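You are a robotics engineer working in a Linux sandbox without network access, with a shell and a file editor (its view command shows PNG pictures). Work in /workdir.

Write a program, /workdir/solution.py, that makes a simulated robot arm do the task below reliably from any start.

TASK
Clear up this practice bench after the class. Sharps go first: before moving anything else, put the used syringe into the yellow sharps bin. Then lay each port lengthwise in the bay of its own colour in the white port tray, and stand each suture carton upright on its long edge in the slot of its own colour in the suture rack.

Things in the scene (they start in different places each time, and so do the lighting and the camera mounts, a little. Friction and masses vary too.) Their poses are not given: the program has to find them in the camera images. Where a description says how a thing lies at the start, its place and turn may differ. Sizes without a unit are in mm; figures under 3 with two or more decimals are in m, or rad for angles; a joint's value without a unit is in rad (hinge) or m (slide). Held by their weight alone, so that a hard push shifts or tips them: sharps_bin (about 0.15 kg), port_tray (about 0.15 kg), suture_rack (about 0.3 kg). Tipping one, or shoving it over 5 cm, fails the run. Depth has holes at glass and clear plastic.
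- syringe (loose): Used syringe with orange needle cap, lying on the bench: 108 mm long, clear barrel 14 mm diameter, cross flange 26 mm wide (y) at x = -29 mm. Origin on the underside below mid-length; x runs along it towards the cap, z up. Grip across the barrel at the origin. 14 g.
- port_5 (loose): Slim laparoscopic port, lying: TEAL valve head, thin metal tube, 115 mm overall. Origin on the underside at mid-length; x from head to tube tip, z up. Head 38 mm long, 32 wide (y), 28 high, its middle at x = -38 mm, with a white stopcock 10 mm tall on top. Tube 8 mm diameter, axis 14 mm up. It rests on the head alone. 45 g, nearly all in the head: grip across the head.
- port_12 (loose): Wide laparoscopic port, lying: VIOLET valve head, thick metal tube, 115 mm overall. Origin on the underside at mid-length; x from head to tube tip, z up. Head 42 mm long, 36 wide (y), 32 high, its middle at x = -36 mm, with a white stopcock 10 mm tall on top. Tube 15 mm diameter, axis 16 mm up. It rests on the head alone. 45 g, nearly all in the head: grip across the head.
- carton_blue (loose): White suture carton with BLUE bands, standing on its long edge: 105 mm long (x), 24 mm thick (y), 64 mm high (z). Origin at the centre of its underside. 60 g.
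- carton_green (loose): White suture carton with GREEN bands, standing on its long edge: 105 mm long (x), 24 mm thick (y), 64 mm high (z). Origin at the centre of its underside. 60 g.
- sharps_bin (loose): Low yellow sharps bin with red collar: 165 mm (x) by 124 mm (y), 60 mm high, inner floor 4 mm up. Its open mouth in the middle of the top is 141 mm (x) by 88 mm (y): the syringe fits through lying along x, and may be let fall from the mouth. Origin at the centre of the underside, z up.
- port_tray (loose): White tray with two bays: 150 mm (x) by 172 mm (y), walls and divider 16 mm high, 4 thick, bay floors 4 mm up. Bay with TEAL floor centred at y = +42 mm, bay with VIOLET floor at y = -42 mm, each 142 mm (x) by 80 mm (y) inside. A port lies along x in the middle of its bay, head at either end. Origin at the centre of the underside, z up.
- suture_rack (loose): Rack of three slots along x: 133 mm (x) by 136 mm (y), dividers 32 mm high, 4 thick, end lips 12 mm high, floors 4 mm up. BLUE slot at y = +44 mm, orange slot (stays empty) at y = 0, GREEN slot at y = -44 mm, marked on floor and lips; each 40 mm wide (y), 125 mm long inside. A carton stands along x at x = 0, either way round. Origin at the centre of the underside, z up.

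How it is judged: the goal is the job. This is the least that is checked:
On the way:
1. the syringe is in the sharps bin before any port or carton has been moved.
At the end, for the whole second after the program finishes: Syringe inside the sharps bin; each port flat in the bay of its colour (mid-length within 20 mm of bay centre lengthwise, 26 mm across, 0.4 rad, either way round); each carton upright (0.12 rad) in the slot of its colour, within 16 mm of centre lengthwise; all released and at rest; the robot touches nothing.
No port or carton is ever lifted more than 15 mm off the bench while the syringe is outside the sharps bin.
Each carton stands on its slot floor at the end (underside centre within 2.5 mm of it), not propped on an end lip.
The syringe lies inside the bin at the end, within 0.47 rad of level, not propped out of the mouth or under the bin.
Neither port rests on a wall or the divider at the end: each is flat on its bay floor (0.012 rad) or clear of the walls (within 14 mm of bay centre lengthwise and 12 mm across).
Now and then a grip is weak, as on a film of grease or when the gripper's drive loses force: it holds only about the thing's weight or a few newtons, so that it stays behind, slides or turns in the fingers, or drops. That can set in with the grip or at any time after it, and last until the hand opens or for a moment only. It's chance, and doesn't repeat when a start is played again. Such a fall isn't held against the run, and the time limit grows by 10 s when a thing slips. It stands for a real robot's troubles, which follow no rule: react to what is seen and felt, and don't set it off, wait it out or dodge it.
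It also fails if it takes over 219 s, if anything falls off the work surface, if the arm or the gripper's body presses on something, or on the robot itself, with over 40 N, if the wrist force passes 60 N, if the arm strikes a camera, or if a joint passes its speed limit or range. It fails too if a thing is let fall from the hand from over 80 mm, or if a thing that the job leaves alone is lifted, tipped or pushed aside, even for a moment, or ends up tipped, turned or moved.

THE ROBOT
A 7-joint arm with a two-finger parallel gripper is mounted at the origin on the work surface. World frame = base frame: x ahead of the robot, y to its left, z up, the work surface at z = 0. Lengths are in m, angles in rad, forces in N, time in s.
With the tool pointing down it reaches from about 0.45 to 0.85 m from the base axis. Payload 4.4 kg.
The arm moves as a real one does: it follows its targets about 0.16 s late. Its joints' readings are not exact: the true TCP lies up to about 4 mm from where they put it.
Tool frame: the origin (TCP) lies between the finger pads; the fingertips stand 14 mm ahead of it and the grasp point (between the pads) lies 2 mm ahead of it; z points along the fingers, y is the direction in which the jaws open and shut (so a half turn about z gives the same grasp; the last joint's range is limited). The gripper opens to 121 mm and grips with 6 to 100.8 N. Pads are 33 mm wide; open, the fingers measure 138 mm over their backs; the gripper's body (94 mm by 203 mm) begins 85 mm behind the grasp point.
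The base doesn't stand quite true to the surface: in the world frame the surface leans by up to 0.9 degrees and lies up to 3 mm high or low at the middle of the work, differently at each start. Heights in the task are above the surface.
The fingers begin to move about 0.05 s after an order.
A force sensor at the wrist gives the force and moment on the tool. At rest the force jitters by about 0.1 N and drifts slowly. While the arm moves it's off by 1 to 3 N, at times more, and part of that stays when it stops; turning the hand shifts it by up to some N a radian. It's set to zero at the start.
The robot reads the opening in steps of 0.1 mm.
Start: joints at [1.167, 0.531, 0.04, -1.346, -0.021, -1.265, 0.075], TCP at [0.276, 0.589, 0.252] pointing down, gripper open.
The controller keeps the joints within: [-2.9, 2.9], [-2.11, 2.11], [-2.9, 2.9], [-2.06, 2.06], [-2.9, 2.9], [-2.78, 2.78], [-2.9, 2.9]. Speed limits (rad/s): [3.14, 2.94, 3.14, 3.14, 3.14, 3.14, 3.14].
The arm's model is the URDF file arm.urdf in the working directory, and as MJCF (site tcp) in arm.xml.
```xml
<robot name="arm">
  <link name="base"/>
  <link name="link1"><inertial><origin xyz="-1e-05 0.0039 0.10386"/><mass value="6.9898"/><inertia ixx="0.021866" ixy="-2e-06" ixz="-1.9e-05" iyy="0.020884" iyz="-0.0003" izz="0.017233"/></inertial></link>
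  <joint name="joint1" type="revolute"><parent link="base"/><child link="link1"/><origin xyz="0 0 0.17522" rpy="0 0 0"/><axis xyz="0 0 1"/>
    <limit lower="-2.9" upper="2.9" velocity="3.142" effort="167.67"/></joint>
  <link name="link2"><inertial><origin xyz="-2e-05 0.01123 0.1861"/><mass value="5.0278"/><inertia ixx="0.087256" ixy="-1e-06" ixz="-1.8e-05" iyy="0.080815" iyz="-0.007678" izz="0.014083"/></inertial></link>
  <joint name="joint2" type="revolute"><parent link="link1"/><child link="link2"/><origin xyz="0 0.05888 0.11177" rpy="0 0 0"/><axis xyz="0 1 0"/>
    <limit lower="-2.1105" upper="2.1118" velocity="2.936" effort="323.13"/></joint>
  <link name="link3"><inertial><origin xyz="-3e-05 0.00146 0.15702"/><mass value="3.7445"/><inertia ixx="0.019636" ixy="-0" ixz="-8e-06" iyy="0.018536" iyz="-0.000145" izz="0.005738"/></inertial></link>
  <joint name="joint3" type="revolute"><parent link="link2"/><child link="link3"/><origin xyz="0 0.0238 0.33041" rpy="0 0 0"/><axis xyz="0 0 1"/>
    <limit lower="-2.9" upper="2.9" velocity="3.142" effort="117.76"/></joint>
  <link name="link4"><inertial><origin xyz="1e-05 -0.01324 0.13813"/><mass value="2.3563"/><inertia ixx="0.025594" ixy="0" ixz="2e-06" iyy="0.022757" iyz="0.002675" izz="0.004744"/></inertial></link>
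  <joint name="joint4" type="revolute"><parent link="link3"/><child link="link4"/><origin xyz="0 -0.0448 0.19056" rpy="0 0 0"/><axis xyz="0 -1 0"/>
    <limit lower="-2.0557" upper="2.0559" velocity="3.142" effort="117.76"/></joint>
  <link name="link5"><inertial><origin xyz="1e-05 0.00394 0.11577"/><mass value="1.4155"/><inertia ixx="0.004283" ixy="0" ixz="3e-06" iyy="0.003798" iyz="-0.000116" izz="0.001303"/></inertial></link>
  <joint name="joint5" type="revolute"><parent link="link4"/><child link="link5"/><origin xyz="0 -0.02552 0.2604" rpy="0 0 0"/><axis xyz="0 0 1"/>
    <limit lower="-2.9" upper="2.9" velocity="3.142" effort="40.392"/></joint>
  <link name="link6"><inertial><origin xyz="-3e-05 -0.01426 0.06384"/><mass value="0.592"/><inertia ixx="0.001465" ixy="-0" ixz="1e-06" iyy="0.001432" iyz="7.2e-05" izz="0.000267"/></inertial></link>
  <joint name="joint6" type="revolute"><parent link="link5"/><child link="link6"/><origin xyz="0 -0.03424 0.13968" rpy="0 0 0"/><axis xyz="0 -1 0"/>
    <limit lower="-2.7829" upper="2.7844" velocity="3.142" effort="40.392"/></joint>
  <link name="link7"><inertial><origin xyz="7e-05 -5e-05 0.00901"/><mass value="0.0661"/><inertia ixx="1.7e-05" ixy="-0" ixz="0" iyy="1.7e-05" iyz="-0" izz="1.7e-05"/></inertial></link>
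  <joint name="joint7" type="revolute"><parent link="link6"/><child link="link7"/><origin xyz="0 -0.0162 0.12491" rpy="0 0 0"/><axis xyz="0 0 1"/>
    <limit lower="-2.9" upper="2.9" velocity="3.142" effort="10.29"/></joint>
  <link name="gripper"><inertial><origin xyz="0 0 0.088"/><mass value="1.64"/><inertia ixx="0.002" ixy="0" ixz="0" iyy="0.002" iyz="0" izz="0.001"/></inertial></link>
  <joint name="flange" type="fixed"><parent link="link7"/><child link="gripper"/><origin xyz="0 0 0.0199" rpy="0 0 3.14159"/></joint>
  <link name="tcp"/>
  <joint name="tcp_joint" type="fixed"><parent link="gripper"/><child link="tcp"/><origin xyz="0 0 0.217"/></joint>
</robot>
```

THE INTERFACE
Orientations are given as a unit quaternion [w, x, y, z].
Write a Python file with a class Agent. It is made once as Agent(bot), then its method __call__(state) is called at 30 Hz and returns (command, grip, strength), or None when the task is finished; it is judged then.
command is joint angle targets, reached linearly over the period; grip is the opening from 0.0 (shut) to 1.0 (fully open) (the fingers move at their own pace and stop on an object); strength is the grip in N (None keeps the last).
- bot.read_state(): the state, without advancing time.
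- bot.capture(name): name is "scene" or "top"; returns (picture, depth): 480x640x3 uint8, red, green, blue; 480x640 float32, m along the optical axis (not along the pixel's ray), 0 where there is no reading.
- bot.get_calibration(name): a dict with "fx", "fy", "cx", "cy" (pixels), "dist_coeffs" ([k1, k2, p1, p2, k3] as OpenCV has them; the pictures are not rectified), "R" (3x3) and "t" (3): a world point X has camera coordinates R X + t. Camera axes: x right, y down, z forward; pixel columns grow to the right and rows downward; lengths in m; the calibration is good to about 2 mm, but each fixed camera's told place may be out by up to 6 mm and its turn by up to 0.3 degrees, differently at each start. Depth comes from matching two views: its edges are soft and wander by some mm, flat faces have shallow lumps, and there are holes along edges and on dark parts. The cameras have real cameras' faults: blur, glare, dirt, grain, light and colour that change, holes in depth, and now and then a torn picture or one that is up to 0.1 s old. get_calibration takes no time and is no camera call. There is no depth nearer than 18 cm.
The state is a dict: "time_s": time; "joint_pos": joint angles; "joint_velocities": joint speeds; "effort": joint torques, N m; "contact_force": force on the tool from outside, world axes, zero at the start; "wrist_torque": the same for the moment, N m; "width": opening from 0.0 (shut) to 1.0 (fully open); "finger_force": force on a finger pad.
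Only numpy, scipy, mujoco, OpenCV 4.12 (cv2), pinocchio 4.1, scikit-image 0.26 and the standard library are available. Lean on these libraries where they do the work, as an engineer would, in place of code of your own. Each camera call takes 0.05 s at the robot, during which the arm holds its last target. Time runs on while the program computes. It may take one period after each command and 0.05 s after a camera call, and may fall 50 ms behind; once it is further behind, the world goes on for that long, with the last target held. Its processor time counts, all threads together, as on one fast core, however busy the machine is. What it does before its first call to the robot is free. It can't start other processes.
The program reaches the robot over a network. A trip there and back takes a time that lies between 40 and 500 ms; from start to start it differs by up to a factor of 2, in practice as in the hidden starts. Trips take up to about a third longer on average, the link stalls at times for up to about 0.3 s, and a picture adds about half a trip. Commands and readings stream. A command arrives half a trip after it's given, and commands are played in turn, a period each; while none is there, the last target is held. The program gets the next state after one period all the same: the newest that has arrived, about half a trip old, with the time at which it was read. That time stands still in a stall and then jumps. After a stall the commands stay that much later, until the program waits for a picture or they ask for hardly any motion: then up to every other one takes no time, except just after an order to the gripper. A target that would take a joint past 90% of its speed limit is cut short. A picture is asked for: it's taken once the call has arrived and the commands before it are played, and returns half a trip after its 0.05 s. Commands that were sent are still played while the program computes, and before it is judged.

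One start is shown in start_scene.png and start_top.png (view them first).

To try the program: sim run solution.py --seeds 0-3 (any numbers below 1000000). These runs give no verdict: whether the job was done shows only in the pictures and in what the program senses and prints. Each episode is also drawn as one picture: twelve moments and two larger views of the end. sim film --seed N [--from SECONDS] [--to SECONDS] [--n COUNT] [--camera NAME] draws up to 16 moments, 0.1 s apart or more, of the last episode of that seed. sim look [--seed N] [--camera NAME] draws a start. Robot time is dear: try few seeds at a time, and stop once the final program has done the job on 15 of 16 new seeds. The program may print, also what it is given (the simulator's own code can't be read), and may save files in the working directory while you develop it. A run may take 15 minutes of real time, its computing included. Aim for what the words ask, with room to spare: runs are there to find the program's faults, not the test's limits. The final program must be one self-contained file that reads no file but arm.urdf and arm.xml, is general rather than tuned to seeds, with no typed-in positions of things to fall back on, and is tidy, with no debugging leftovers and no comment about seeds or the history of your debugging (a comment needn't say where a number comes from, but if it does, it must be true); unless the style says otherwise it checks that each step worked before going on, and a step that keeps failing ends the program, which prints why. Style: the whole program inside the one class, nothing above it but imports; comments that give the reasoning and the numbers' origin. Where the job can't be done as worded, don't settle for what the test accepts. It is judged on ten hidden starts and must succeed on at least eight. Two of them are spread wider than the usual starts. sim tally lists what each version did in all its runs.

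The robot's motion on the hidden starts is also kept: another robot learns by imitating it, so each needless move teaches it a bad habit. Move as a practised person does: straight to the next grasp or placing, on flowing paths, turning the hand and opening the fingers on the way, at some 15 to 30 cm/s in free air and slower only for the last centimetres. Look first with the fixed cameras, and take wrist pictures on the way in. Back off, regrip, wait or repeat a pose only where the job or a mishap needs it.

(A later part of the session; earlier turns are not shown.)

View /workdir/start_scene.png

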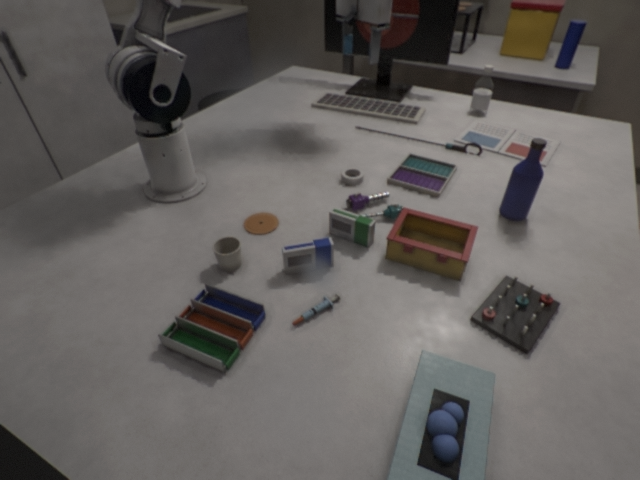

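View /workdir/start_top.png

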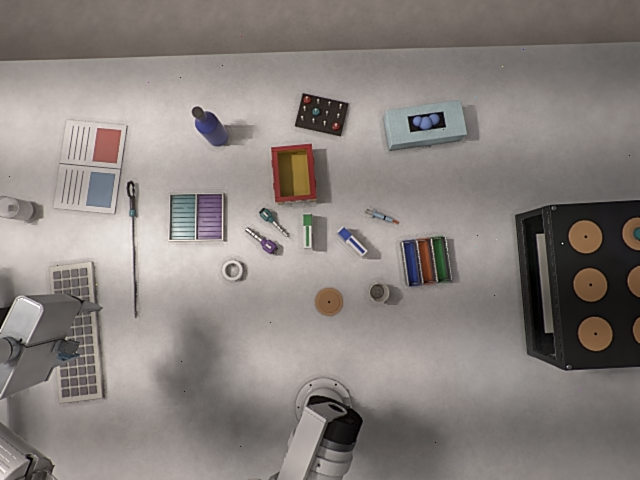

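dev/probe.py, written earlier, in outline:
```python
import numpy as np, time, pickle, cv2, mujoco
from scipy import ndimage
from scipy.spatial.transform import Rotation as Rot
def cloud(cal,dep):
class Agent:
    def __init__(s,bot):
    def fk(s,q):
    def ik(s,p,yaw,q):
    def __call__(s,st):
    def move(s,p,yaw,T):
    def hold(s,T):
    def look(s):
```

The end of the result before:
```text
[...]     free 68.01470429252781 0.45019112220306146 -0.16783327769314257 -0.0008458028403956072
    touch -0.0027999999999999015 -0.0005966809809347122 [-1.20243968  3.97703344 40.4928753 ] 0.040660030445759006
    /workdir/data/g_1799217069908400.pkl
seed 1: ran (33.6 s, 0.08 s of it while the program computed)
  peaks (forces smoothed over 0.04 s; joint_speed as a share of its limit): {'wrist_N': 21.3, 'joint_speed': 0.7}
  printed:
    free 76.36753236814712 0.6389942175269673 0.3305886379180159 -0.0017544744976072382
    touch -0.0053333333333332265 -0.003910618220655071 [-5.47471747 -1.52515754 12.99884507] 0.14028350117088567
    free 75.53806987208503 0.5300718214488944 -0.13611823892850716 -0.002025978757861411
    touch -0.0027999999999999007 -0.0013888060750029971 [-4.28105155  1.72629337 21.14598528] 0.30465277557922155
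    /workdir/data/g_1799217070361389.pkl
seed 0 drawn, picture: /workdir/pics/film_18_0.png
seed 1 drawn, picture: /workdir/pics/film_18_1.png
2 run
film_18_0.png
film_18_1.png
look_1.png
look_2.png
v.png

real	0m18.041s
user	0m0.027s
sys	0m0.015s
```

```bash
cd /workdir; cat > dev/v2.py <<'E'
import pickle,numpy as np,cv2,sys
sys.path.insert(0,'dev'); from probe import *
a=Agent(None); d=pickle.load(open(f'data/p{sys.argv[1]}.pkl','rb'))
def proj(cal,P):
    K=np.array([[cal['fx'],0,cal['cx']],[0,cal['fy'],cal['cy']],[0,0,1]])
    return cv2.projectPoints(np.array(P,float).reshape(-1,3),cv2.Rodrigues(cal['R'])[0],cal['t'],K,cal['dist_coeffs'])[0][:,0]
cols=[]
for r in d['pics'][1:]:
    p,R=a.fk(r['st']['joint_pos']); col=[]
    for n in('scene','top'):
        cal=d['cal'][n]; u=proj(cal,p-R[:,2]*.04)[0]; w=.11*390/(cal['R']@p+cal['t'])[2]
        M=np.array([[170/w,0,170-u[0]*170/w],[0,170/w,170-u[1]*170/w]])
        col.append(cv2.warpAffine(r[n][0][...,::-1],M,(340,340),flags=cv2.INTER_CUBIC))
        dz=r[n][1]-(cal['R']@p+cal['t'])[2]
        hv=cv2.applyColorMap(np.clip((dz+.15)/.25*255,0,255).astype('u1'),cv2.COLORMAP_TURBO); hv[r[n][1]==0]=0
        col.append(cv2.warpAffine(hv,M,(340,340),flags=cv2.INTER_NEAREST))
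    cols.append(np.vstack(col))
cv2.imwrite('pics/v.png',np.hstack(cols))
for i0,i1 in d['touch']:
    for st,q,g in d['log'][i1-48:i1+8:2]: print(round(st['time_s'],2),(a.fk(q)[0]*1000).round(1),(a.fk(st['joint_pos'])[0]*1000).round(1),st['contact_force'].round(1))
for st,q,g in d['log'][:30:2]+d['log'][-85:-45:2]: print(round(st['time_s'],2),g,round(st['width']*121,1),st['finger_force'])
E
python dev/v2.py 0
```

View /workdir/pics/v.png

View /workdir/pics/film_18_0.png

```text
11.13 [522.4 200.   17.2] [522.4 200.   19.2] [ 2.5 -3.3 -0. ]
11.22 [522.4 200.   16.9] [522.4 200.   18.8] [ 2.1 -2.8 -0.4]
11.28 [522.4 200.   16.7] [522.4 200.   18.5] [ 2.3 -3.2 -0. ]
11.34 [522.4 200.   16.4] [522.4 200.   18.3] [ 2.3 -3.  -0.1]
11.42 [522.4 200.   16.1] [522.4 200.1  18. ] [ 2.3 -3.4 -0.2]
11.48 [522.4 200.   15.9] [522.4 200.1  17.7] [ 2.3 -3.  -0.2]
11.53 [522.4 200.   15.6] [522.4 200.1  17.6] [ 2.3 -3.2  0.1]
11.61 [522.4 200.   15.3] [522.4 200.1  17.2] [ 2.2 -3.2  0. ]
11.69 [522.4 200.   15.1] [522.4 200.1  16.9] [ 2.2 -3.2  0.1]
11.75 [522.4 200.   14.8] [522.4 200.1  16.7] [ 2.5 -3.4  0.1]
11.82 [522.4 200.   14.5] [522.4 200.1  16.4] [ 2.4 -3.1  0.2]
11.88 [522.4 200.   14.3] [522.4 200.1  16.1] [ 2.3 -3.2 -0.1]
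11.95 [522.4 200.   14. ] [522.4 200.1  15.9] [ 2.8 -3.2 -0.2]
12.01 [522.4 200.   13.7] [522.4 200.1  15.6] [ 2.5 -3.3 -0.3]
12.08 [522.4 200.   13.7] [522.4 200.1  15.6] [ 1.4 -3.6  8.2]
12.15 [522.4 200.   13.7] [522.4 200.1  15.5] [ 0.8 -4.   9.5]
12.22 [522.4 200.   13.7] [522.4 200.1  15.5] [-0.3 -3.9 14.2]
12.29 [522.4 200.   13.7] [522.4 200.1  15.5] [-1.  -4.4 17.5]
12.35 [522.4 200.   13.7] [522.4 200.1  15.5] [-1.5 -4.3 20.1]
12.4 [522.4 200.   13.7] [522.4 200.1  15.5] [-2.3 -4.2 22.3]
12.47 [522.4 200.   13.7] [522.4 200.1  15.5] [-2.7 -4.2 23.6]
12.55 [522.4 200.   13.7] [522.4 200.1  15.5] [-2.7 -4.3 23.8]
12.62 [522.4 200.   13.7] [522.4 200.1  15.5] [-2.7 -4.4 23.9]
12.68 [522.4 200.   13.7] [522.4 200.1  15.5] [-2.8 -4.3 23.9]
12.75 [522.4 200.   13.8] [522.4 200.1  15.5] [-3.  -4.4 24. ]
12.82 [522.4 200.   15.1] [522.4 200.1  15.5] [-2.9 -4.4 23.8]
12.88 [522.4 200.   19.3] [522.4 200.1  15.5] [-2.8 -4.3 24. ]
12.95 [522.4 200.   27.3] [522.4 200.1  15.5] [-3.  -4.3 23.9]
24.06 [ 450.2 -167.8   13.8] [ 450.2 -167.8   15.8] [ 1.8 -1.  -0.2]
24.06 [ 450.2 -167.8   13.6] [ 450.2 -167.8   15.8] [ 1.8 -1.  -0.2]
24.06 [ 450.2 -167.8   13.3] [ 450.2 -167.8   15.8] [ 1.8 -1.  -0.2]
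24.34 [ 450.2 -167.8   13. ] [ 450.2 -167.8   14.8] [ 1.8 -1.4  0.1]
24.39 [ 450.2 -167.8   12.8] [ 450.2 -167.8   14.7] [ 1.9 -1.1  0. ]
24.47 [ 450.2 -167.8   12.5] [ 450.2 -167.8   14.6] [ 1.8 -1.2  0.1]
24.53 [ 450.2 -167.8   12.2] [ 450.2 -167.8   14.6] [ 1.9 -1.3  0.2]
24.61 [ 450.2 -167.8   12. ] [ 450.3 -167.8   14.4] [ 2.1 -1.   0.2]
24.65 [ 450.2 -167.8   11.7] [ 450.2 -167.8   14.3] [ 1.7 -1.   0.2]
24.73 [ 450.2 -167.8   11.4] [ 450.2 -167.8   13.9] [ 1.5 -1.2  0.2]
24.8 [ 450.2 -167.8   11.2] [ 450.2 -167.8   13.6] [ 1.7 -0.8  0.2]
24.85 [ 450.2 -167.8   10.9] [ 450.2 -167.8   13.4] [ 1.8 -1.1 -0. ]
24.93 [ 450.2 -167.8   10.6] [ 450.2 -167.8   13.1] [ 1.7 -1.   0. ]
25.0 [ 450.2 -167.8   10.4] [ 450.2 -167.8   12.9] [ 1.6 -1.1  0.2]
25.07 [ 450.2 -167.8   10.4] [ 450.2 -167.8   12.7] [ 1.7 -0.4 10.1]
25.13 [ 450.2 -167.8   10.4] [ 450.2 -167.8   12.7] [ 1.  -0.2 11.5]
25.21 [ 450.2 -167.8   10.4] [ 450.2 -167.8   12.7] [ 0.6  0.7 17.5]
25.26 [ 450.2 -167.8   10.4] [ 450.2 -167.8   12.7] [ 0.2  1.2 20.4]
25.34 [ 450.2 -167.8   10.4] [ 450.2 -167.8   12.6] [-0.4  2.1 26. ]
25.4 [ 450.2 -167.8   10.4] [ 450.2 -167.8   12.6] [-0.7  2.6 29.8]
25.44 [ 450.2 -167.8   10.4] [ 450.2 -167.8   12.6] [-1.   3.2 32.6]
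25.52 [ 450.2 -167.8   10.4] [ 450.2 -167.9   12.6] [-0.8  3.6 37.4]
25.59 [ 450.2 -167.8   10.4] [ 450.2 -167.9   12.6] [-0.8  4.  39.6]
25.67 [ 450.2 -167.8   10.4] [ 450.2 -167.9   12.6] [-1.   4.  40.1]
25.73 [ 450.2 -167.8   10.4] [ 450.2 -167.9   12.6] [-1.2  4.  40.5]
25.79 [ 450.2 -167.8   11.7] [ 450.2 -167.9   12.6] [-1.2  4.  40.4]
25.86 [ 450.2 -167.8   16. ] [ 450.2 -167.9   12.6] [-1.3  4.2 40.5]
25.93 [ 450.2 -167.8   24.2] [ 450.2 -167.9   12.6] [-1.2  4.  40.6]
0.0 0.4 121.0 0.0
0.81 0.4 121.0 0.0
0.89 0.4 121.0 0.0
0.94 0.4 121.0 0.0
1.02 0.4 121.0 0.0
1.08 0.4 116.4 0.0
1.15 0.4 107.1 0.0
1.22 0.4 96.4 0.0
1.28 0.4 85.6 0.0
1.33 0.4 77.3 0.0
1.4 0.4 66.4 0.0
1.46 0.4 56.7 0.0
1.56 0.4 49.4 0.0
1.62 0.4 48.7 0.0
1.68 0.4 48.5 0.0
28.2 0.0 0.4 0.0
28.26 0.0 0.4 0.0
28.32 0.0 0.4 0.0
28.39 0.0 0.4 0.0
28.42 0.0 0.4 0.0
28.42 0.0 0.4 0.0
28.42 0.0 0.4 0.0
28.42 0.0 0.4 0.0
28.73 0.6 0.4 0.0
28.8 0.6 0.4 0.0
28.87 0.6 0.4 0.0
28.94 0.6 0.4 0.0
28.98 0.6 0.4 0.0
29.07 0.6 0.4 0.0
29.13 0.6 0.4 0.0
29.19 0.6 0.4 0.0
29.27 0.6 6.1 0.0
29.32 0.6 14.4 0.0
29.41 0.6 27.7 0.0
29.47 0.6 37.2 0.0
```

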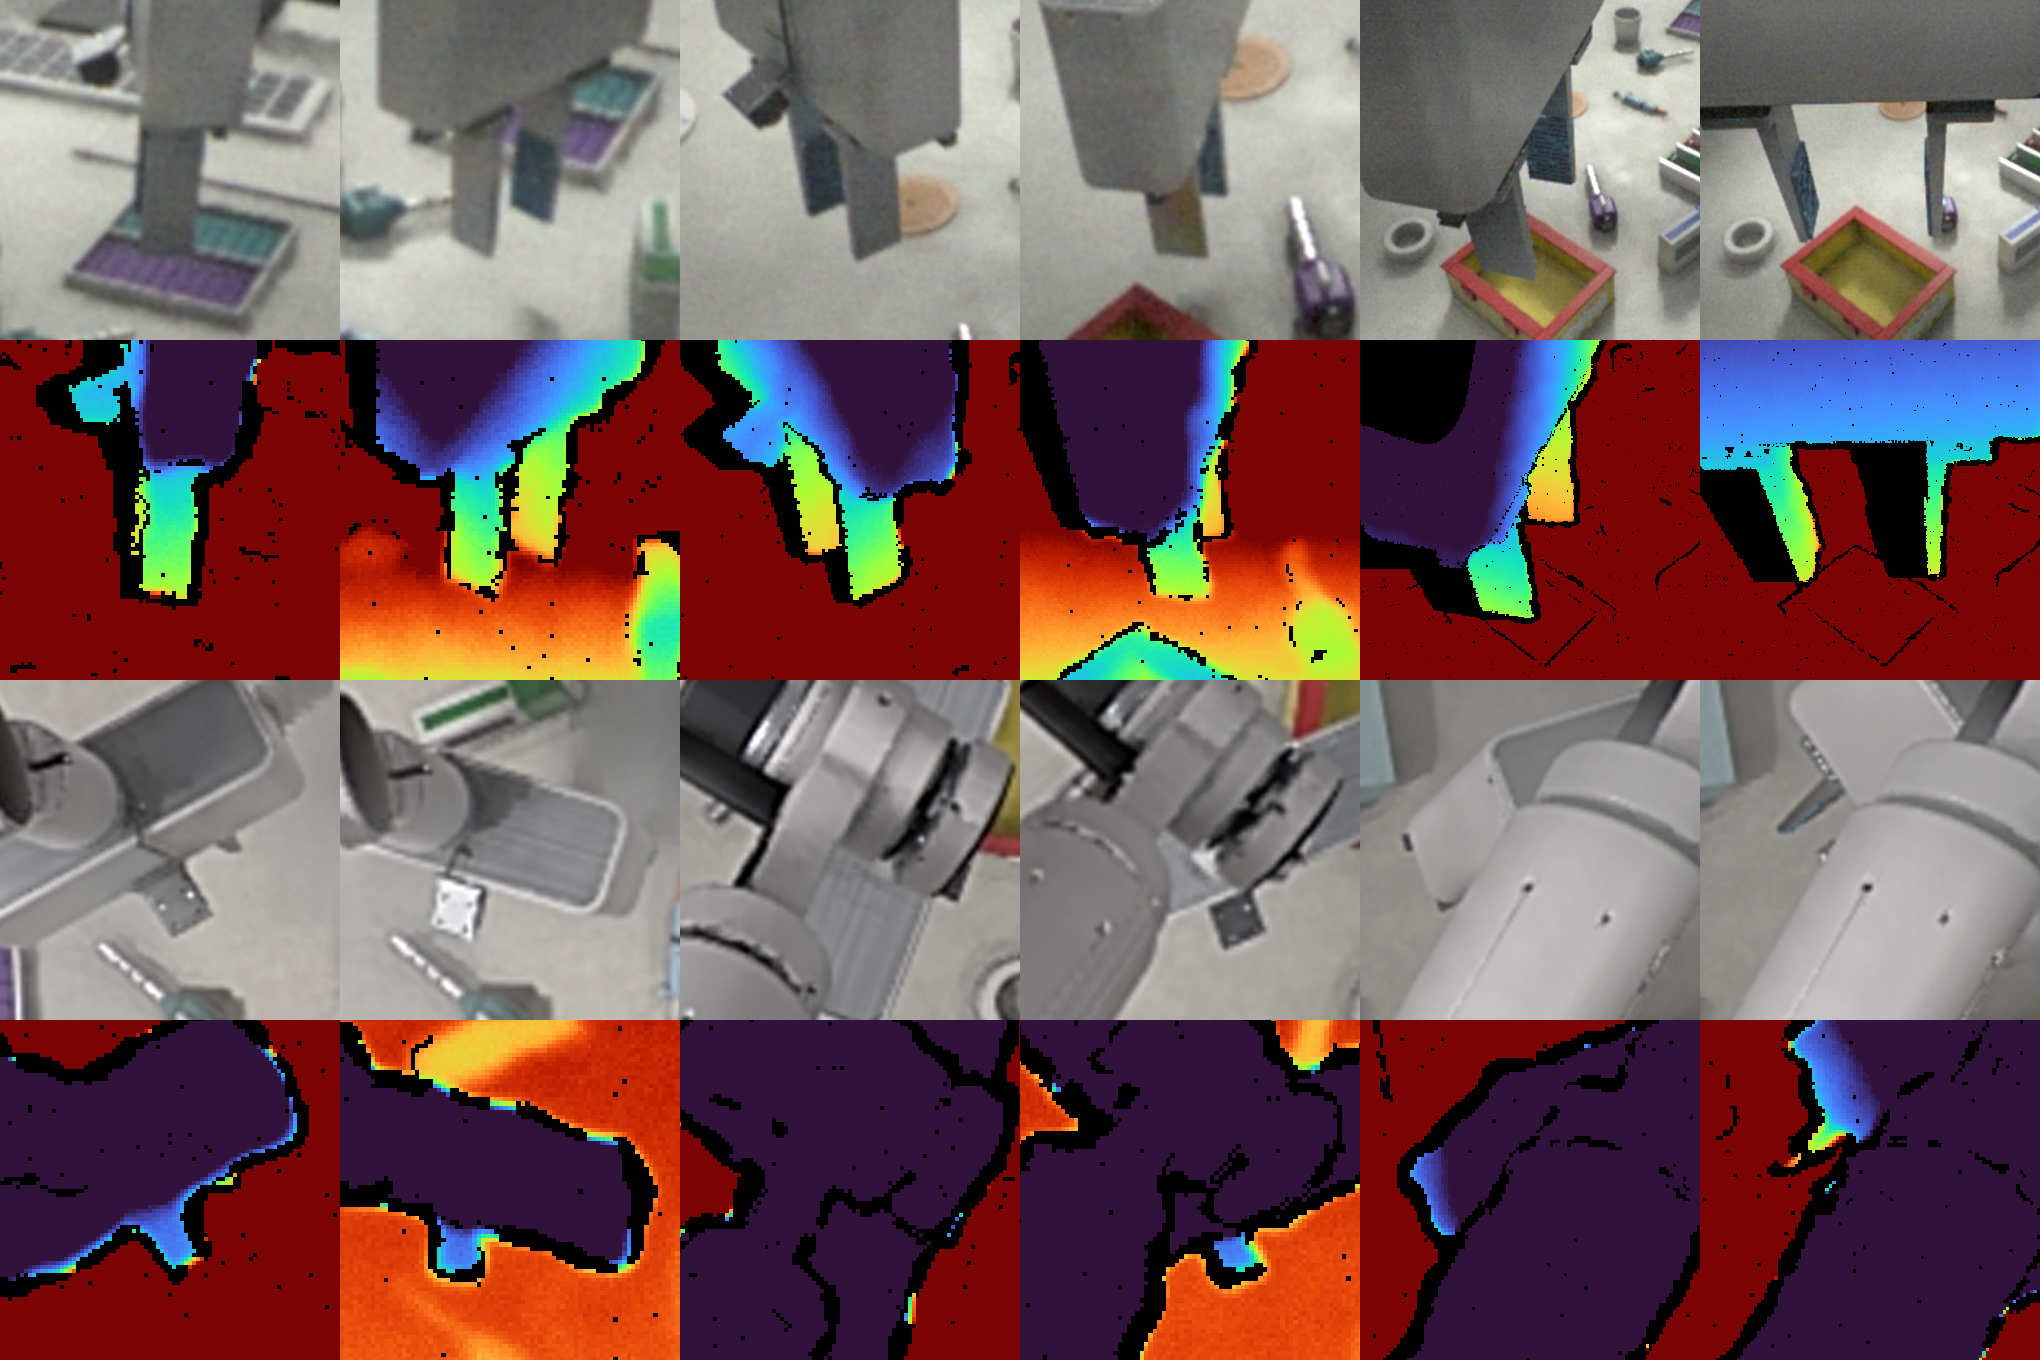

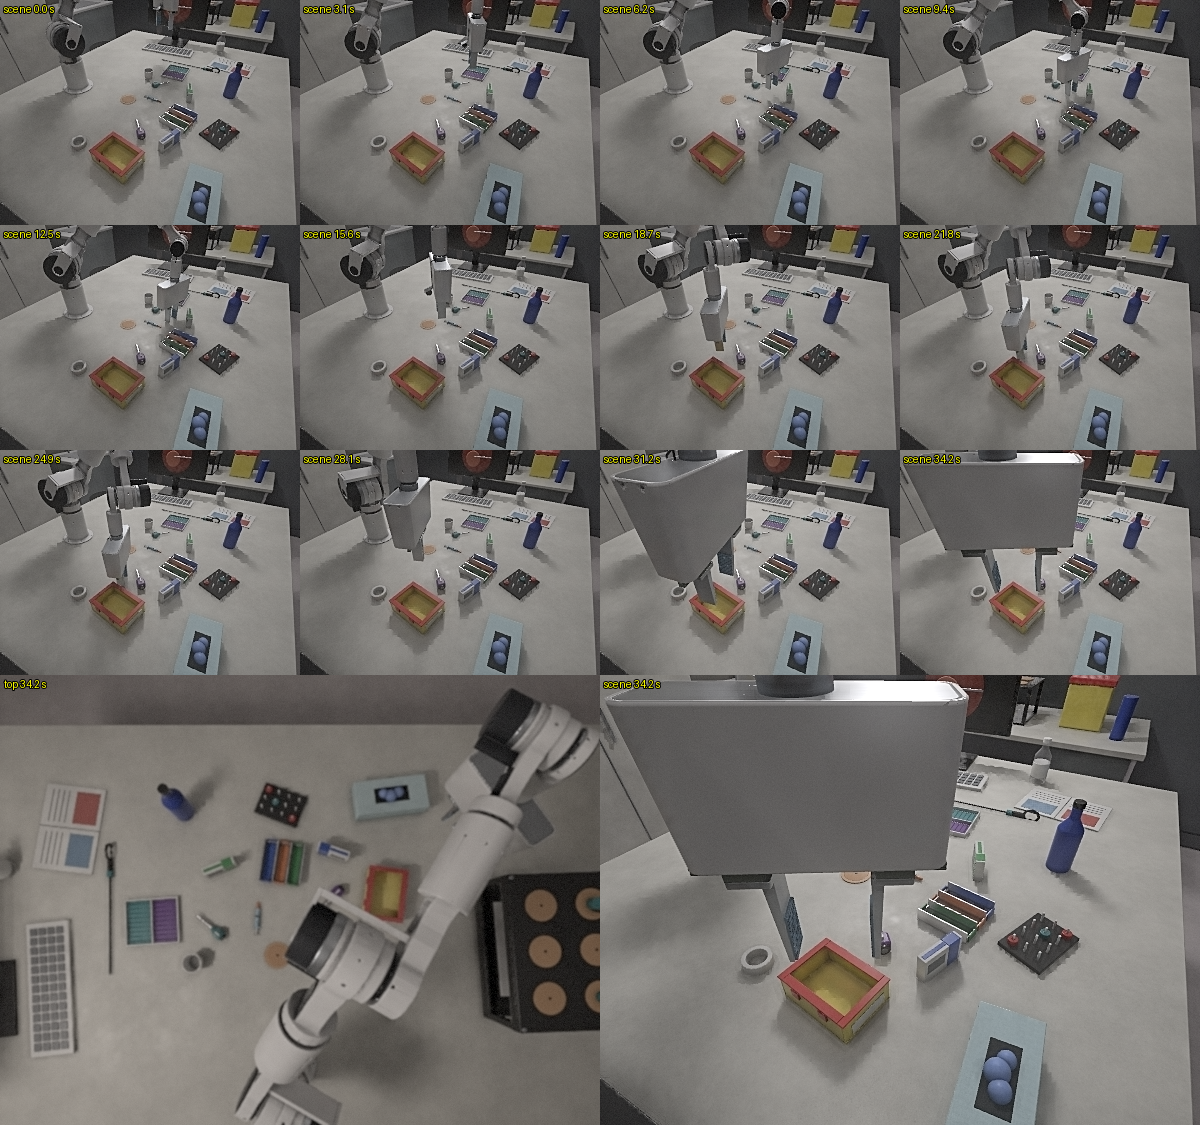

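```bash
cd /workdir; cat > dev/v3.py <<'E'
import pickle,numpy as np,cv2,sys
sys.path.insert(0,'dev'); from probe import *
a=Agent(None); rows=[]
for s in (0,1):
  d=pickle.load(open(f'data/p{s}.pkl','rb')); row=[]
  ims=[np.full((700,w,3),255,'u1') for w in(560,420,560)]
  for k,r in enumerate(d['pics'][1:]):
    p,R=a.fk(r['st']['joint_pos'])
    for n,col in(('scene',(255,0,0) if k>3 else (0,150,0)),('top',(0,0,255))):
        P=(cloud(d['cal'][n],r[n][1])[r[n][1]>0]-p)@R*1000
        P=P[(abs(P[:,0])<104)&(abs(P[:,1])<135)&(P[:,2]<30)&(P[:,2]>-300)]
        ims[0][((P[:,2]+305)*2).astype(int),(P[:,1]*2+280).astype(int)]=col
        ims[1][((P[:,2]+305)*2).astype(int),(P[:,0]*2+210).astype(int)]=col
        Q=P[(P[:,2]<-90)&(P[:,2]>-200)]
        ims[2][(Q[:,0]*2+350).astype(int),(Q[:,1]*2+280).astype(int)]=col
  for im in ims:
    for z in range(-300,30,20): cv2.putText(im,str(z),(0,(z+305)*2+4),0,.35,(0,0,0)); im[(z+305)*2,::6]=0
    for x in range(-100,101,20): im[::6,im.shape[1]//2+2*x]=0
  rows.append(np.hstack(ims))
cv2.imwrite('pics/v.png',np.vstack(rows))
E
python dev/v3.py
```

View /workdir/pics/v.png

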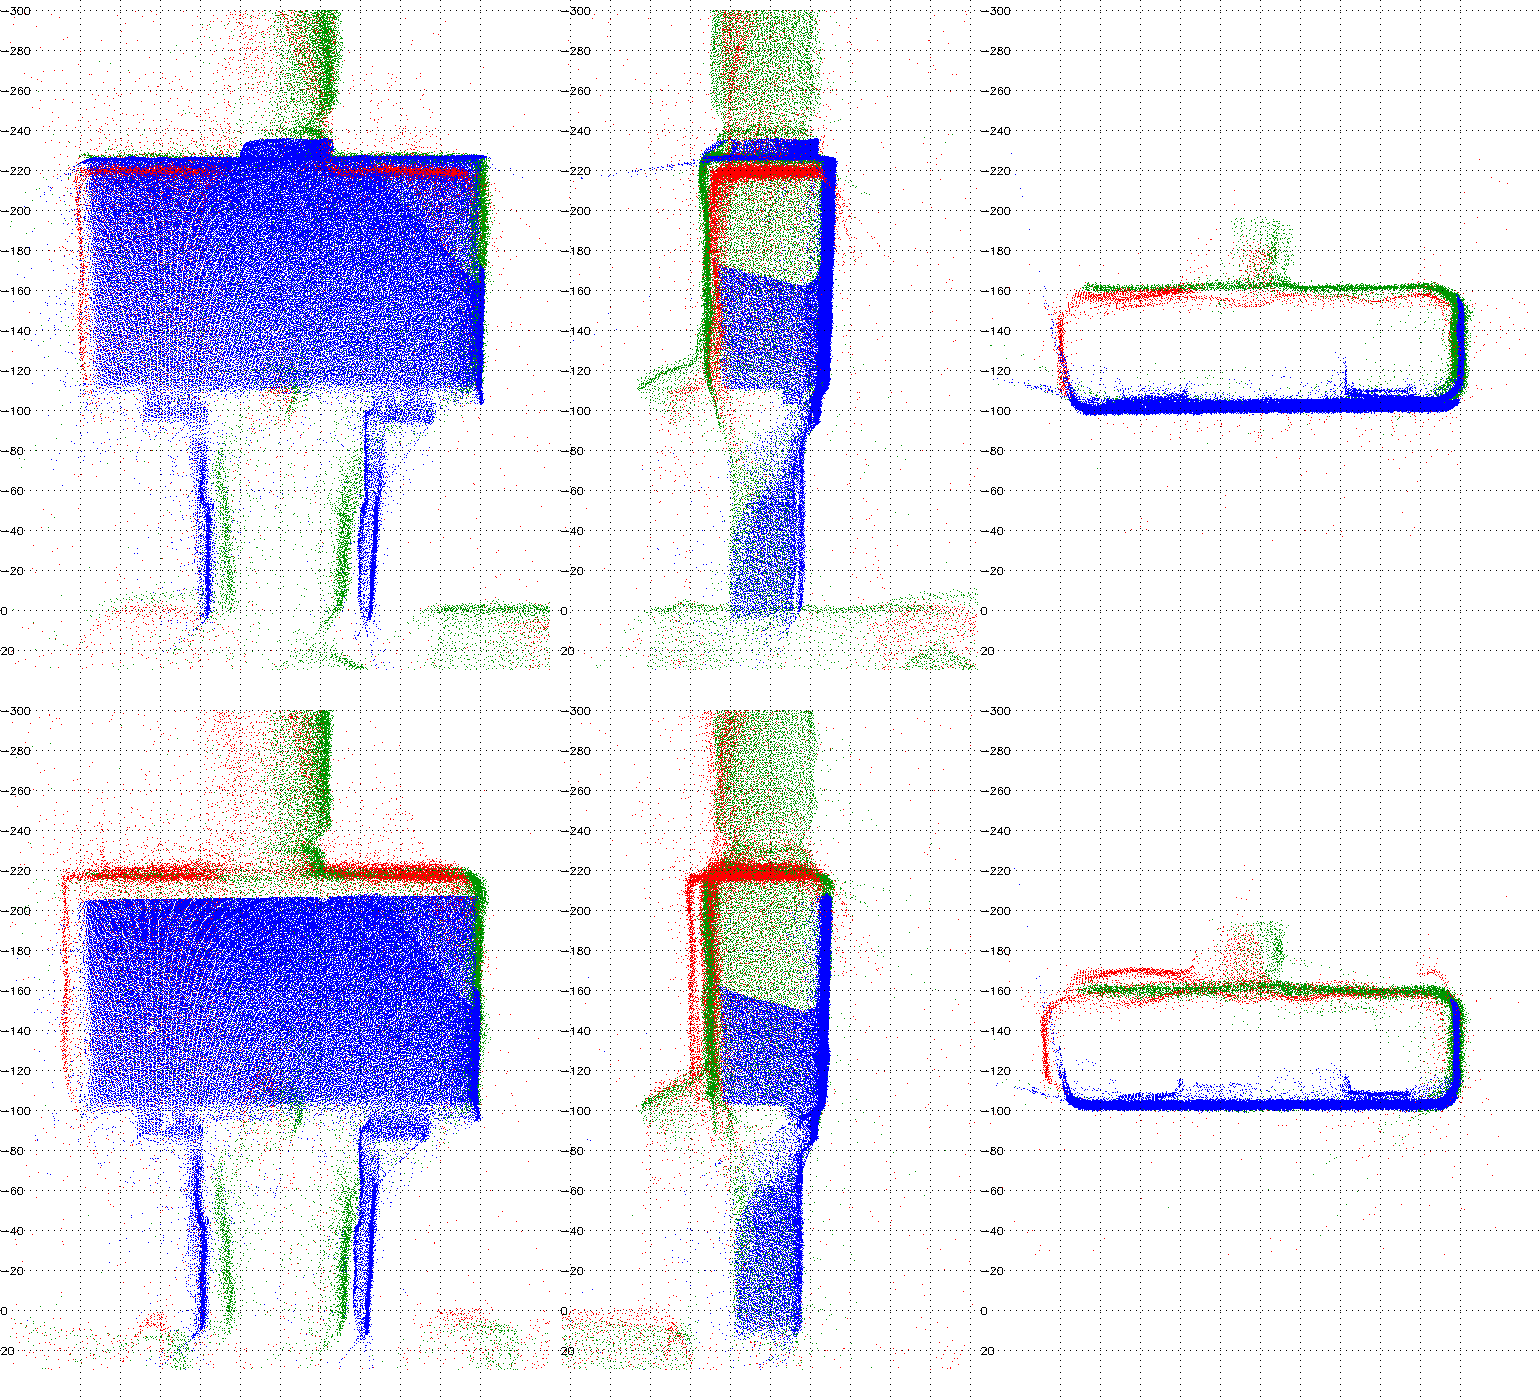

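```bash
cd /workdir; cat > dev/hand.py <<'E'
import pickle,numpy as np,cv2,sys
sys.path.insert(0,'dev'); from probe import *
from scipy.optimize import least_squares
np.set_printoptions(precision=1,suppress=True,linewidth=200)
a=Agent(None)
def plane(W,dep):
    z=W[...,2]; m=(dep>0)&(abs(z)<.03)&(W[...,0]>.3)&(W[...,0]<.85)&(abs(W[...,1])<.5)
    for i in range(5):
        c=np.linalg.lstsq(np.c_[W[m][:,:2],np.ones(m.sum())],z[m],rcond=None)[0]
        h=z-W[...,0]*c[0]-W[...,1]*c[1]-c[2]; m=(dep>0)&(W[...,0]>.3)&(W[...,0]<.85)&(abs(W[...,1])<.5)&(abs(h)<2.2*h[m].std())
    return c
def fit(P,eye,half=np.array([30.,100,58]),cen=np.array([0,0,-160.])):
    # face-interior points only
    t=np.zeros(3)
    for gate in(14,8,5,4,4):
        Q=P-cen-t; e=abs(Q)-half; n=np.zeros(3,int); dt=np.zeros(3)
        for k in range(3):
            o=[j for j in range(3) if j!=k]
            m=(abs(e[:,k])<gate)&(e[:,o]<-9).all(1)&(np.sign(Q[:,k])*(eye-cen)[k]>half[k]+60)
            if k==2: m&=abs(Q[:,1])>36
            if k==0: m&=(abs(Q[:,1])>20)|(Q[:,0]<0)
            n[k]=m.sum()
            if n[k]>15: dt[k]=np.median((e[:,k]*np.sign(Q[:,k]))[m])
        t+=dt
    t[n<=15]=np.nan
    return t,n
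if __name__=='__main__':
 for s in sys.argv[1:]:
  d=pickle.load(open(f'data/p{s}.pkl','rb'))
  pl={n:plane(cloud(d['cal'][n],d['pics'][0][n][1]),d['pics'][0][n][1]) for n in('top','scene')}
  T=[]
  for i0,i1 in d['touch']:
    for st,q,g in d['log'][i0:i1+10]:
        if st['contact_force'][2]>4: T.append(a.fk(st['joint_pos'])[0]-[0,0,.014]); break
  print('seed',s,'touch-plane',[{n:round((t[2]-pl[n]@[t[0],t[1],1])*1000,1).item() for n in pl} for t in T])
  for k,r in enumerate(d['pics']):
    p,R=a.fk(r['st']['joint_pos']); out=[]
    for n in('top','scene'):
        cal=d['cal'][n]
        P=(cloud(cal,r[n][1])[r[n][1]>0]-p)@R*1000
        P=P[(abs(P[:,0])<50)&(abs(P[:,1])<120)&(P[:,2]<-90)&(P[:,2]>-240)]
        eye=(-cal['R'].T@cal['t']-p)@R*1000
        t,c=fit(P,eye); out+=[n,t,c,(R@np.nan_to_num(t))]
    print(k,(p*1000).round(),round(np.arctan2(R[1,0],R[0,0]),1),*out)
E
python dev/hand.py 0 1
```

```text
seed 0 touch-plane [{'top': -0.9, 'scene': -10.0}, {'top': -0.2, 'scene': -8.5}]
0 [275. 589. 252.] 1.1 top [ 5.5  4.7 -2.2] [2238  327  170] [6.5 3.  2.2] scene [ 1.8 -0.3  nan] [534 164   0] [ 0.5  1.7 -0. ]
1 [522. 200. 170.] 0.5 top [ 4.6  0.2 -0.9] [617  53 815] [4.1 2.  0.9] scene [ -0.8   0.2 -10. ] [ 339 1008  183] [-0.6 -0.6 10. ]
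2 [522. 200.  68.] -0.3 top [ nan -4.2 -0.2] [  0  75 406] [1.2 4.  0.2] scene [-2.6  1.5 -7.8] [1458  613  252] [-2.9 -0.7  7.8]
3 [ 450. -168.  170.] 1.2 top [nan nan  0.] [  5   0 544] [-0.  0. -0.] scene [-1.5 -2.6 -7.5] [2990 1386  603] [-3.  -0.5  7.5]
4 [ 450. -168.   64.] 0.4 top [nan nan 0.3] [  0   0 172] [ 0.   0.  -0.3] scene [-3.5  0.3 -7.7] [1039 1287  546] [-3.1 -1.7  7.7]
5 [ 660. -420.  330.] 0.3 top [ 3.9  0.7 -2.2] [ 78 464 259] [3.9 0.5 2.2] scene [-3.9  0.5  nan] [10860  5635     0] [-3.5 -1.6 -0. ]
6 [ 660. -420.  330.] -1.0 top [ 2.   nan -1.7] [1050    0 1166] [ 1.1 -1.7  1.7] scene [-0.7  nan  nan] [35014     0     0] [-0.4  0.6  0. ]
seed 1 touch-plane [{'top': -3.6, 'scene': -1.3}, {'top': -1.1, 'scene': 0.8}]
0 [275. 589. 252.] 1.1 top [ 3.5 -5.4 -3.7] [2385  272  630] [-3.4  5.4  3.7] scene [ 2.4 -3.9  nan] [746 200   0] [-2.5  3.8  0. ]
1 [639. 331. 170.] 0.9 top [ 2.4  nan -2.3] [1216    0  883] [1.4 2.  2.3] scene [ 0.4 -2.  -1.8] [2368  535  146] [-1.3  1.5  1.8]
2 [639. 331.  63.] 0.1 top [-2.8 -9.6 -2.7] [498  90 458] [-4.2  9.   2.7] scene [ nan -1.7 -1.8] [  0 731 148] [-0.3  1.7  1.8]
3 [ 530. -136.  170.] 0.9 top [nan nan 0.2] [  0   0 252] [-0.   0.  -0.2] scene [-0.5 -1.8  1.1] [2386 1773  523] [-1.8  0.6 -1.1]
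4 [ 530. -136.   63.] 0.1 top [-0.9  nan  0.9] [ 92   0 291] [-0.9 -0.1 -0.9] scene [-2.5 -1.   0.8] [1499 1257  616] [-2.6  0.6 -0.8]
5 [ 660. -420.  330.] 0.3 top [-0.6 -7.2  1. ] [ 71 459 221] [-2.7  6.7 -1. ] scene [-2.1 -1.7  nan] [11065  5475     0] [-2.5  1.  -0. ]
6 [ 660. -420.  330.] -1.0 top [-8.9  nan  1.4] [ 949    0 1061] [-4.8  7.5 -1.4] scene [-2.4  nan  nan] [39672     0     0] [-1.3  2.   0. ]
```

```bash
cd /workdir; cat > dev/v4.py <<'E'
import pickle,numpy as np,cv2,sys
rows=[]
for s,n,box in((1,'scene',(150,220,450,400)),(10,'scene',(130,170,430,350)),(14,'scene',(130,170,430,350)),(12,'scene',(130,170,430,350))):
    d=pickle.load(open(f'data/s{s}.pkl','rb')); im=np.mean([a[0] for a in d[n]],0)
    im=np.clip(im/np.median(im[200:400,150:500],axis=(0,1))*170,0,255).astype('u1')
    x0,y0,x1,y1=box; rows.append(cv2.resize(im[y0:y1,x0:x1,::-1],None,fx=3.5,fy=3.5,interpolation=cv2.INTER_LANCZOS4))
cv2.imwrite('pics/v.png',np.vstack([np.hstack(rows[:2]),np.hstack(rows[2:])]))
E
python dev/v4.py
```

View /workdir/pics/v.png

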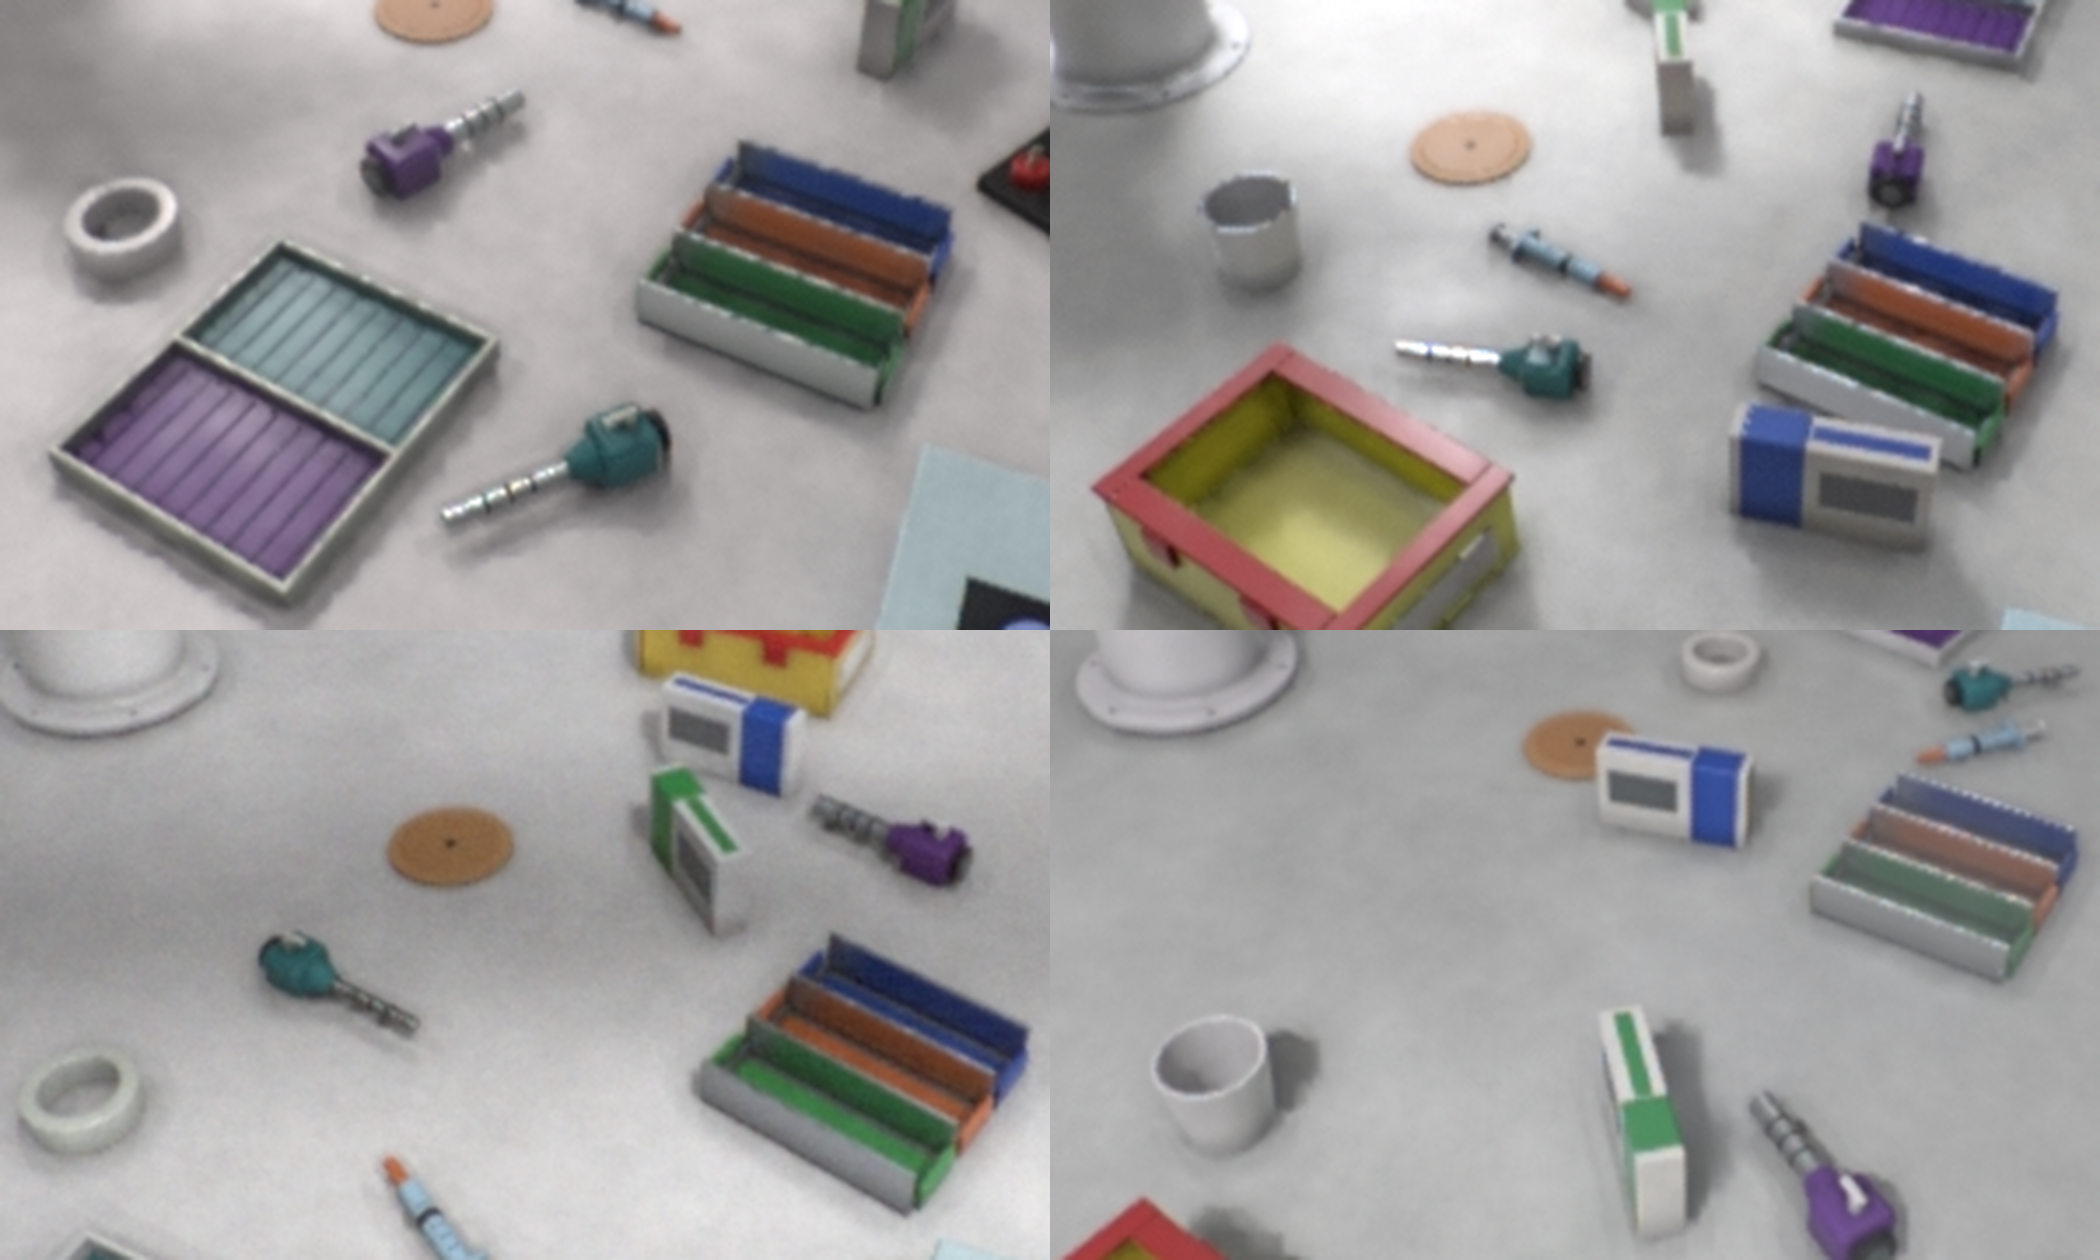

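```bash
cd /workdir; python - <<'E'
import mujoco,scipy,numpy; print(mujoco.__version__,scipy.__version__,numpy.__version__); print(mujoco.mj_multiRay.__doc__)
import pickle,numpy as np,sys
sys.path.insert(0,'dev'); from probe import *
np.set_printoptions(precision=1,suppress=True,linewidth=200)
a=Agent(None)
for s in (0,1):
  d=pickle.load(open(f'data/p{s}.pkl','rb'))
  for st,q,g in d['log'][55:150:3]: print(round(st['time_s'],2),(a.fk(q)[0]*1000),(a.fk(st['joint_pos'])[0]*1000),st['contact_force'])
  print()
E
```

```text
3.10.0 1.16.1 2.3.5
mj_multiRay(m: mujoco._structs.MjModel, d: mujoco._structs.MjData, pnt: typing.Annotated[numpy.typing.NDArray[numpy.float64], "[3, 1]"], vec: typing.Annotated[numpy.typing.NDArray[numpy.float64], "[m, 1]"], geomgroup: typing.Annotated[numpy.typing.NDArray[numpy.uint8], "[6, 1]"] | None, flg_static: bool, bodyexclude: typing.SupportsInt | typing.SupportsIndex, geomid: typing.Annotated[numpy.typing.NDArray[numpy.int32], "[m, 1]", "flags.writeable"], dist: typing.Annotated[numpy.typing.NDArray[numpy.float64], "[m, 1]", "flags.writeable"], normal: typing.Annotated[numpy.typing.NDArray[numpy.float64], "[m, 1]", "flags.writeable"] | None, nray: typing.SupportsInt | typing.SupportsIndex, cutoff: typing.SupportsFloat | typing.SupportsIndex) -> None

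Intersect multiple rays emanating from a single point, compute normals if given. Similar semantics to mj_ray, but vec, normal and dist are arrays. Geoms further than cutoff are ignored.

2.58 [496.  241.6 178.8] [433.8 341.  201.1] [ 0.6 -0.7  0.4]
2.68 [505.5 226.7 175.6] [450.7 314.  195.5] [ 1.2 -0.5 -1.1]
2.77 [512.7 215.4 173.2] [463.9 293.  191. ] [ 3.   1.  -1.6]
2.88 [517.7 207.5 171.6] [480.8 265.7 185.6] [ 1.9 -2.7  0.2]
2.98 [520.7 202.8 170.6] [492.8 246.1 181.5] [ 1.9 -2.5  0.4]
3.09 [522.1 200.6 170.1] [503.3 228.9 177.8] [2.2 0.4 0.4]
3.18 [522.4 200.  170. ] [510.  217.3 175.1] [ 1.8 -1.9 -0.5]
3.28 [522.4 200.  170. ] [515.2 208.5 172.8] [ 2.2 -1.7 -0.2]
3.38 [522.4 200.  170. ] [518.9 203.8 171.4] [ 1.6 -1.4 -0.6]
3.48 [522.4 200.  170. ] [520.9 201.6 170.6] [ 1.7 -0.6 -0.2]
4.36 [522.4 200.  169.8] [522.4 200.  170. ] [ 1.5 -0.6 -0.1]
4.47 [522.4 200.  167.8] [522.4 200.  170. ] [ 1.4 -0.7 -0.2]
4.58 [522.4 200.  162.2] [522.4 200.  170. ] [ 1.5 -0.7 -0.1]
4.67 [522.4 200.  152.6] [522.4 200.  170. ] [ 1.5 -0.9 -0.2]
4.77 [522.4 200.  139.5] [522.8 200.1 169.8] [ 1.  -1.3  0.1]
4.87 [522.4 200.  124.2] [523.6 200.2 168.1] [ 2.1 -1.2  0.9]
4.97 [522.4 200.  108.3] [523.6 200.2 163. ] [ 2.1 -1.   1.1]
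5.07 [522.4 200.   93.5] [523.6 200.3 154.2] [ 2.2 -2.  -0.9]
5.16 [522.4 200.   81.5] [523.6 200.3 143.2] [ 0.5 -2.4 -1.6]
5.28 [522.4 200.   73.2] [523.5 200.3 126.3] [ 2.3 -3.  -0.1]
5.37 [522.4 200.   68.9] [523.4 200.3 112.2] [ 1.9 -2.1  0. ]
5.47 [522.4 200.   67.7] [523.2 200.1  96.4] [ 2.1 -2.5 -0. ]
5.58 [522.4 200.   67.7] [523.  200.   84.2] [ 1.8 -2.6  0.3]
5.67 [522.4 200.   67.7] [522.8 199.9  76. ] [ 3.2 -2.7  0.2]
5.78 [522.4 200.   67.7] [522.8 199.8  70.4] [ 2.6 -3.6 -0.2]
6.64 [522.4 200.   67.4] [522.4 200.1  67.7] [ 2.6 -3.1  0.1]
6.76 [522.4 200.   64.3] [522.4 200.   67.7] [ 2.5 -3.   0.1]
6.84 [522.4 200.   57.1] [522.4 200.   67.7] [ 2.5 -2.9 -0. ]
6.95 [522.4 200.   47.5] [522.4 200.   67.6] [ 2.4 -3.   0.2]
7.05 [522.4 200.   38.4] [522.6 200.1  67. ] [ 2.5 -3.3  0.6]
7.16 [522.4 200.   32.6] [522.7 200.3  63.4] [ 2.8 -2.1  1.5]
7.25 [522.4 200.   30.7] [522.6 200.3  57.9] [ 2.2 -2.7 -0.1]

2.46 [600.1 358.2 178.8] [513.6 419.  199.1] [ 0.1 -0.2 -0. ]
2.56 [614.  348.3 175.7] [538.5 401.4 193.4] [ 0.1  0.9 -1.5]
2.66 [624.6 340.8 173.3] [561.5 385.2 188.2] [ 0.6 -0.1  1.9]
2.75 [632.  335.5 171.6] [580.1 371.7 183.8] [-0.1 -0.8  1.7]
2.86 [636.4 332.4 170.6] [598.8 358.1 179.4] [ 1.  -0.1 -0.8]
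2.96 [638.5 330.9 170.1] [612.7 348.4 176.2] [-1.2 -1.  -0. ]
3.06 [639.  330.6 170. ] [623.2 341.2 173.6] [-0.1 -1.2 -0.8]
3.16 [639.  330.6 170. ] [630.5 336.2 171.9] [ 0.7 -0.7 -0.1]
3.26 [639.  330.6 170. ] [635.1 333.1 170.9] [ 0.5 -0.  -0.3]
3.34 [639.  330.6 170. ] [637.2 331.7 170.5] [-0.4 -0.3 -0.3]
4.1 [639.  330.6 169.8] [639.  330.6 170. ] [-0.5  0.  -0.2]
4.21 [639.  330.6 167.7] [639.  330.6 170. ] [-0.3  0.  -0.1]
4.31 [639.  330.6 161.8] [639.  330.6 170. ] [-0.3 -0.1 -0. ]
4.38 [639.  330.6 151.8] [639.  330.6 170. ] [-0.2  0.1  0.1]
4.51 [639.  330.6 138.1] [639.2 330.7 169.2] [-0.3  0.2  0.9]
4.61 [639.  330.6 122.2] [639.5 330.9 165.4] [ 0.4 -0.3  1.2]
4.69 [639.  330.6 105.6] [639.5 330.9 159.4] [ 0.5 -1.4 -0.1]
4.79 [639.  330.6  90.2] [639.6 330.9 148.7] [-1.4 -0.7  1.1]
4.9 [639.  330.6  77.7] [639.5 330.9 133.6] [-1.  -0.2  0.3]
5.0 [639.  330.6  69. ] [639.4 330.9 117.9] [-1.8 -1.1  0.8]
5.1 [639.  330.6  64.5] [639.2 330.7 103. ] [-1.4  0.2 -0.3]
5.21 [639.  330.6  63.3] [639.2 330.7  88.3] [-1.3 -0.  -0.6]
5.3 [639.  330.6  63.2] [639.  330.6  77.8] [-2.  -1.1 -0.1]
5.4 [639.  330.6  63.2] [638.8 330.5  69.6] [-2.2 -0.8 -1.3]
5.51 [639.  330.6  63.2] [638.8 330.5  65.1] [-1.8 -0.3 -0.3]
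6.26 [639.  330.6  63. ] [639.  330.6  63.4] [-2.1 -0.1  0.1]
6.36 [639.  330.6  59.9] [639.  330.6  63.3] [-2.  -0.1  0. ]
6.45 [639.  330.6  52.7] [639.  330.6  63.3] [-2.  -0.3  0.1]
6.56 [639.  330.6  43.1] [639.  330.6  63.1] [-2.  -0.2  0.4]
6.65 [639.  330.6  34. ] [639.2 330.7  61.8] [-2.  -0.5  0.6]
6.75 [639.  330.6  28.1] [639.3 330.8  57.6] [-1.5 -0.2  0.9]
6.86 [639.  330.6  26.3] [639.1 330.7  49.6] [-1.7  0.7  0.1]
```

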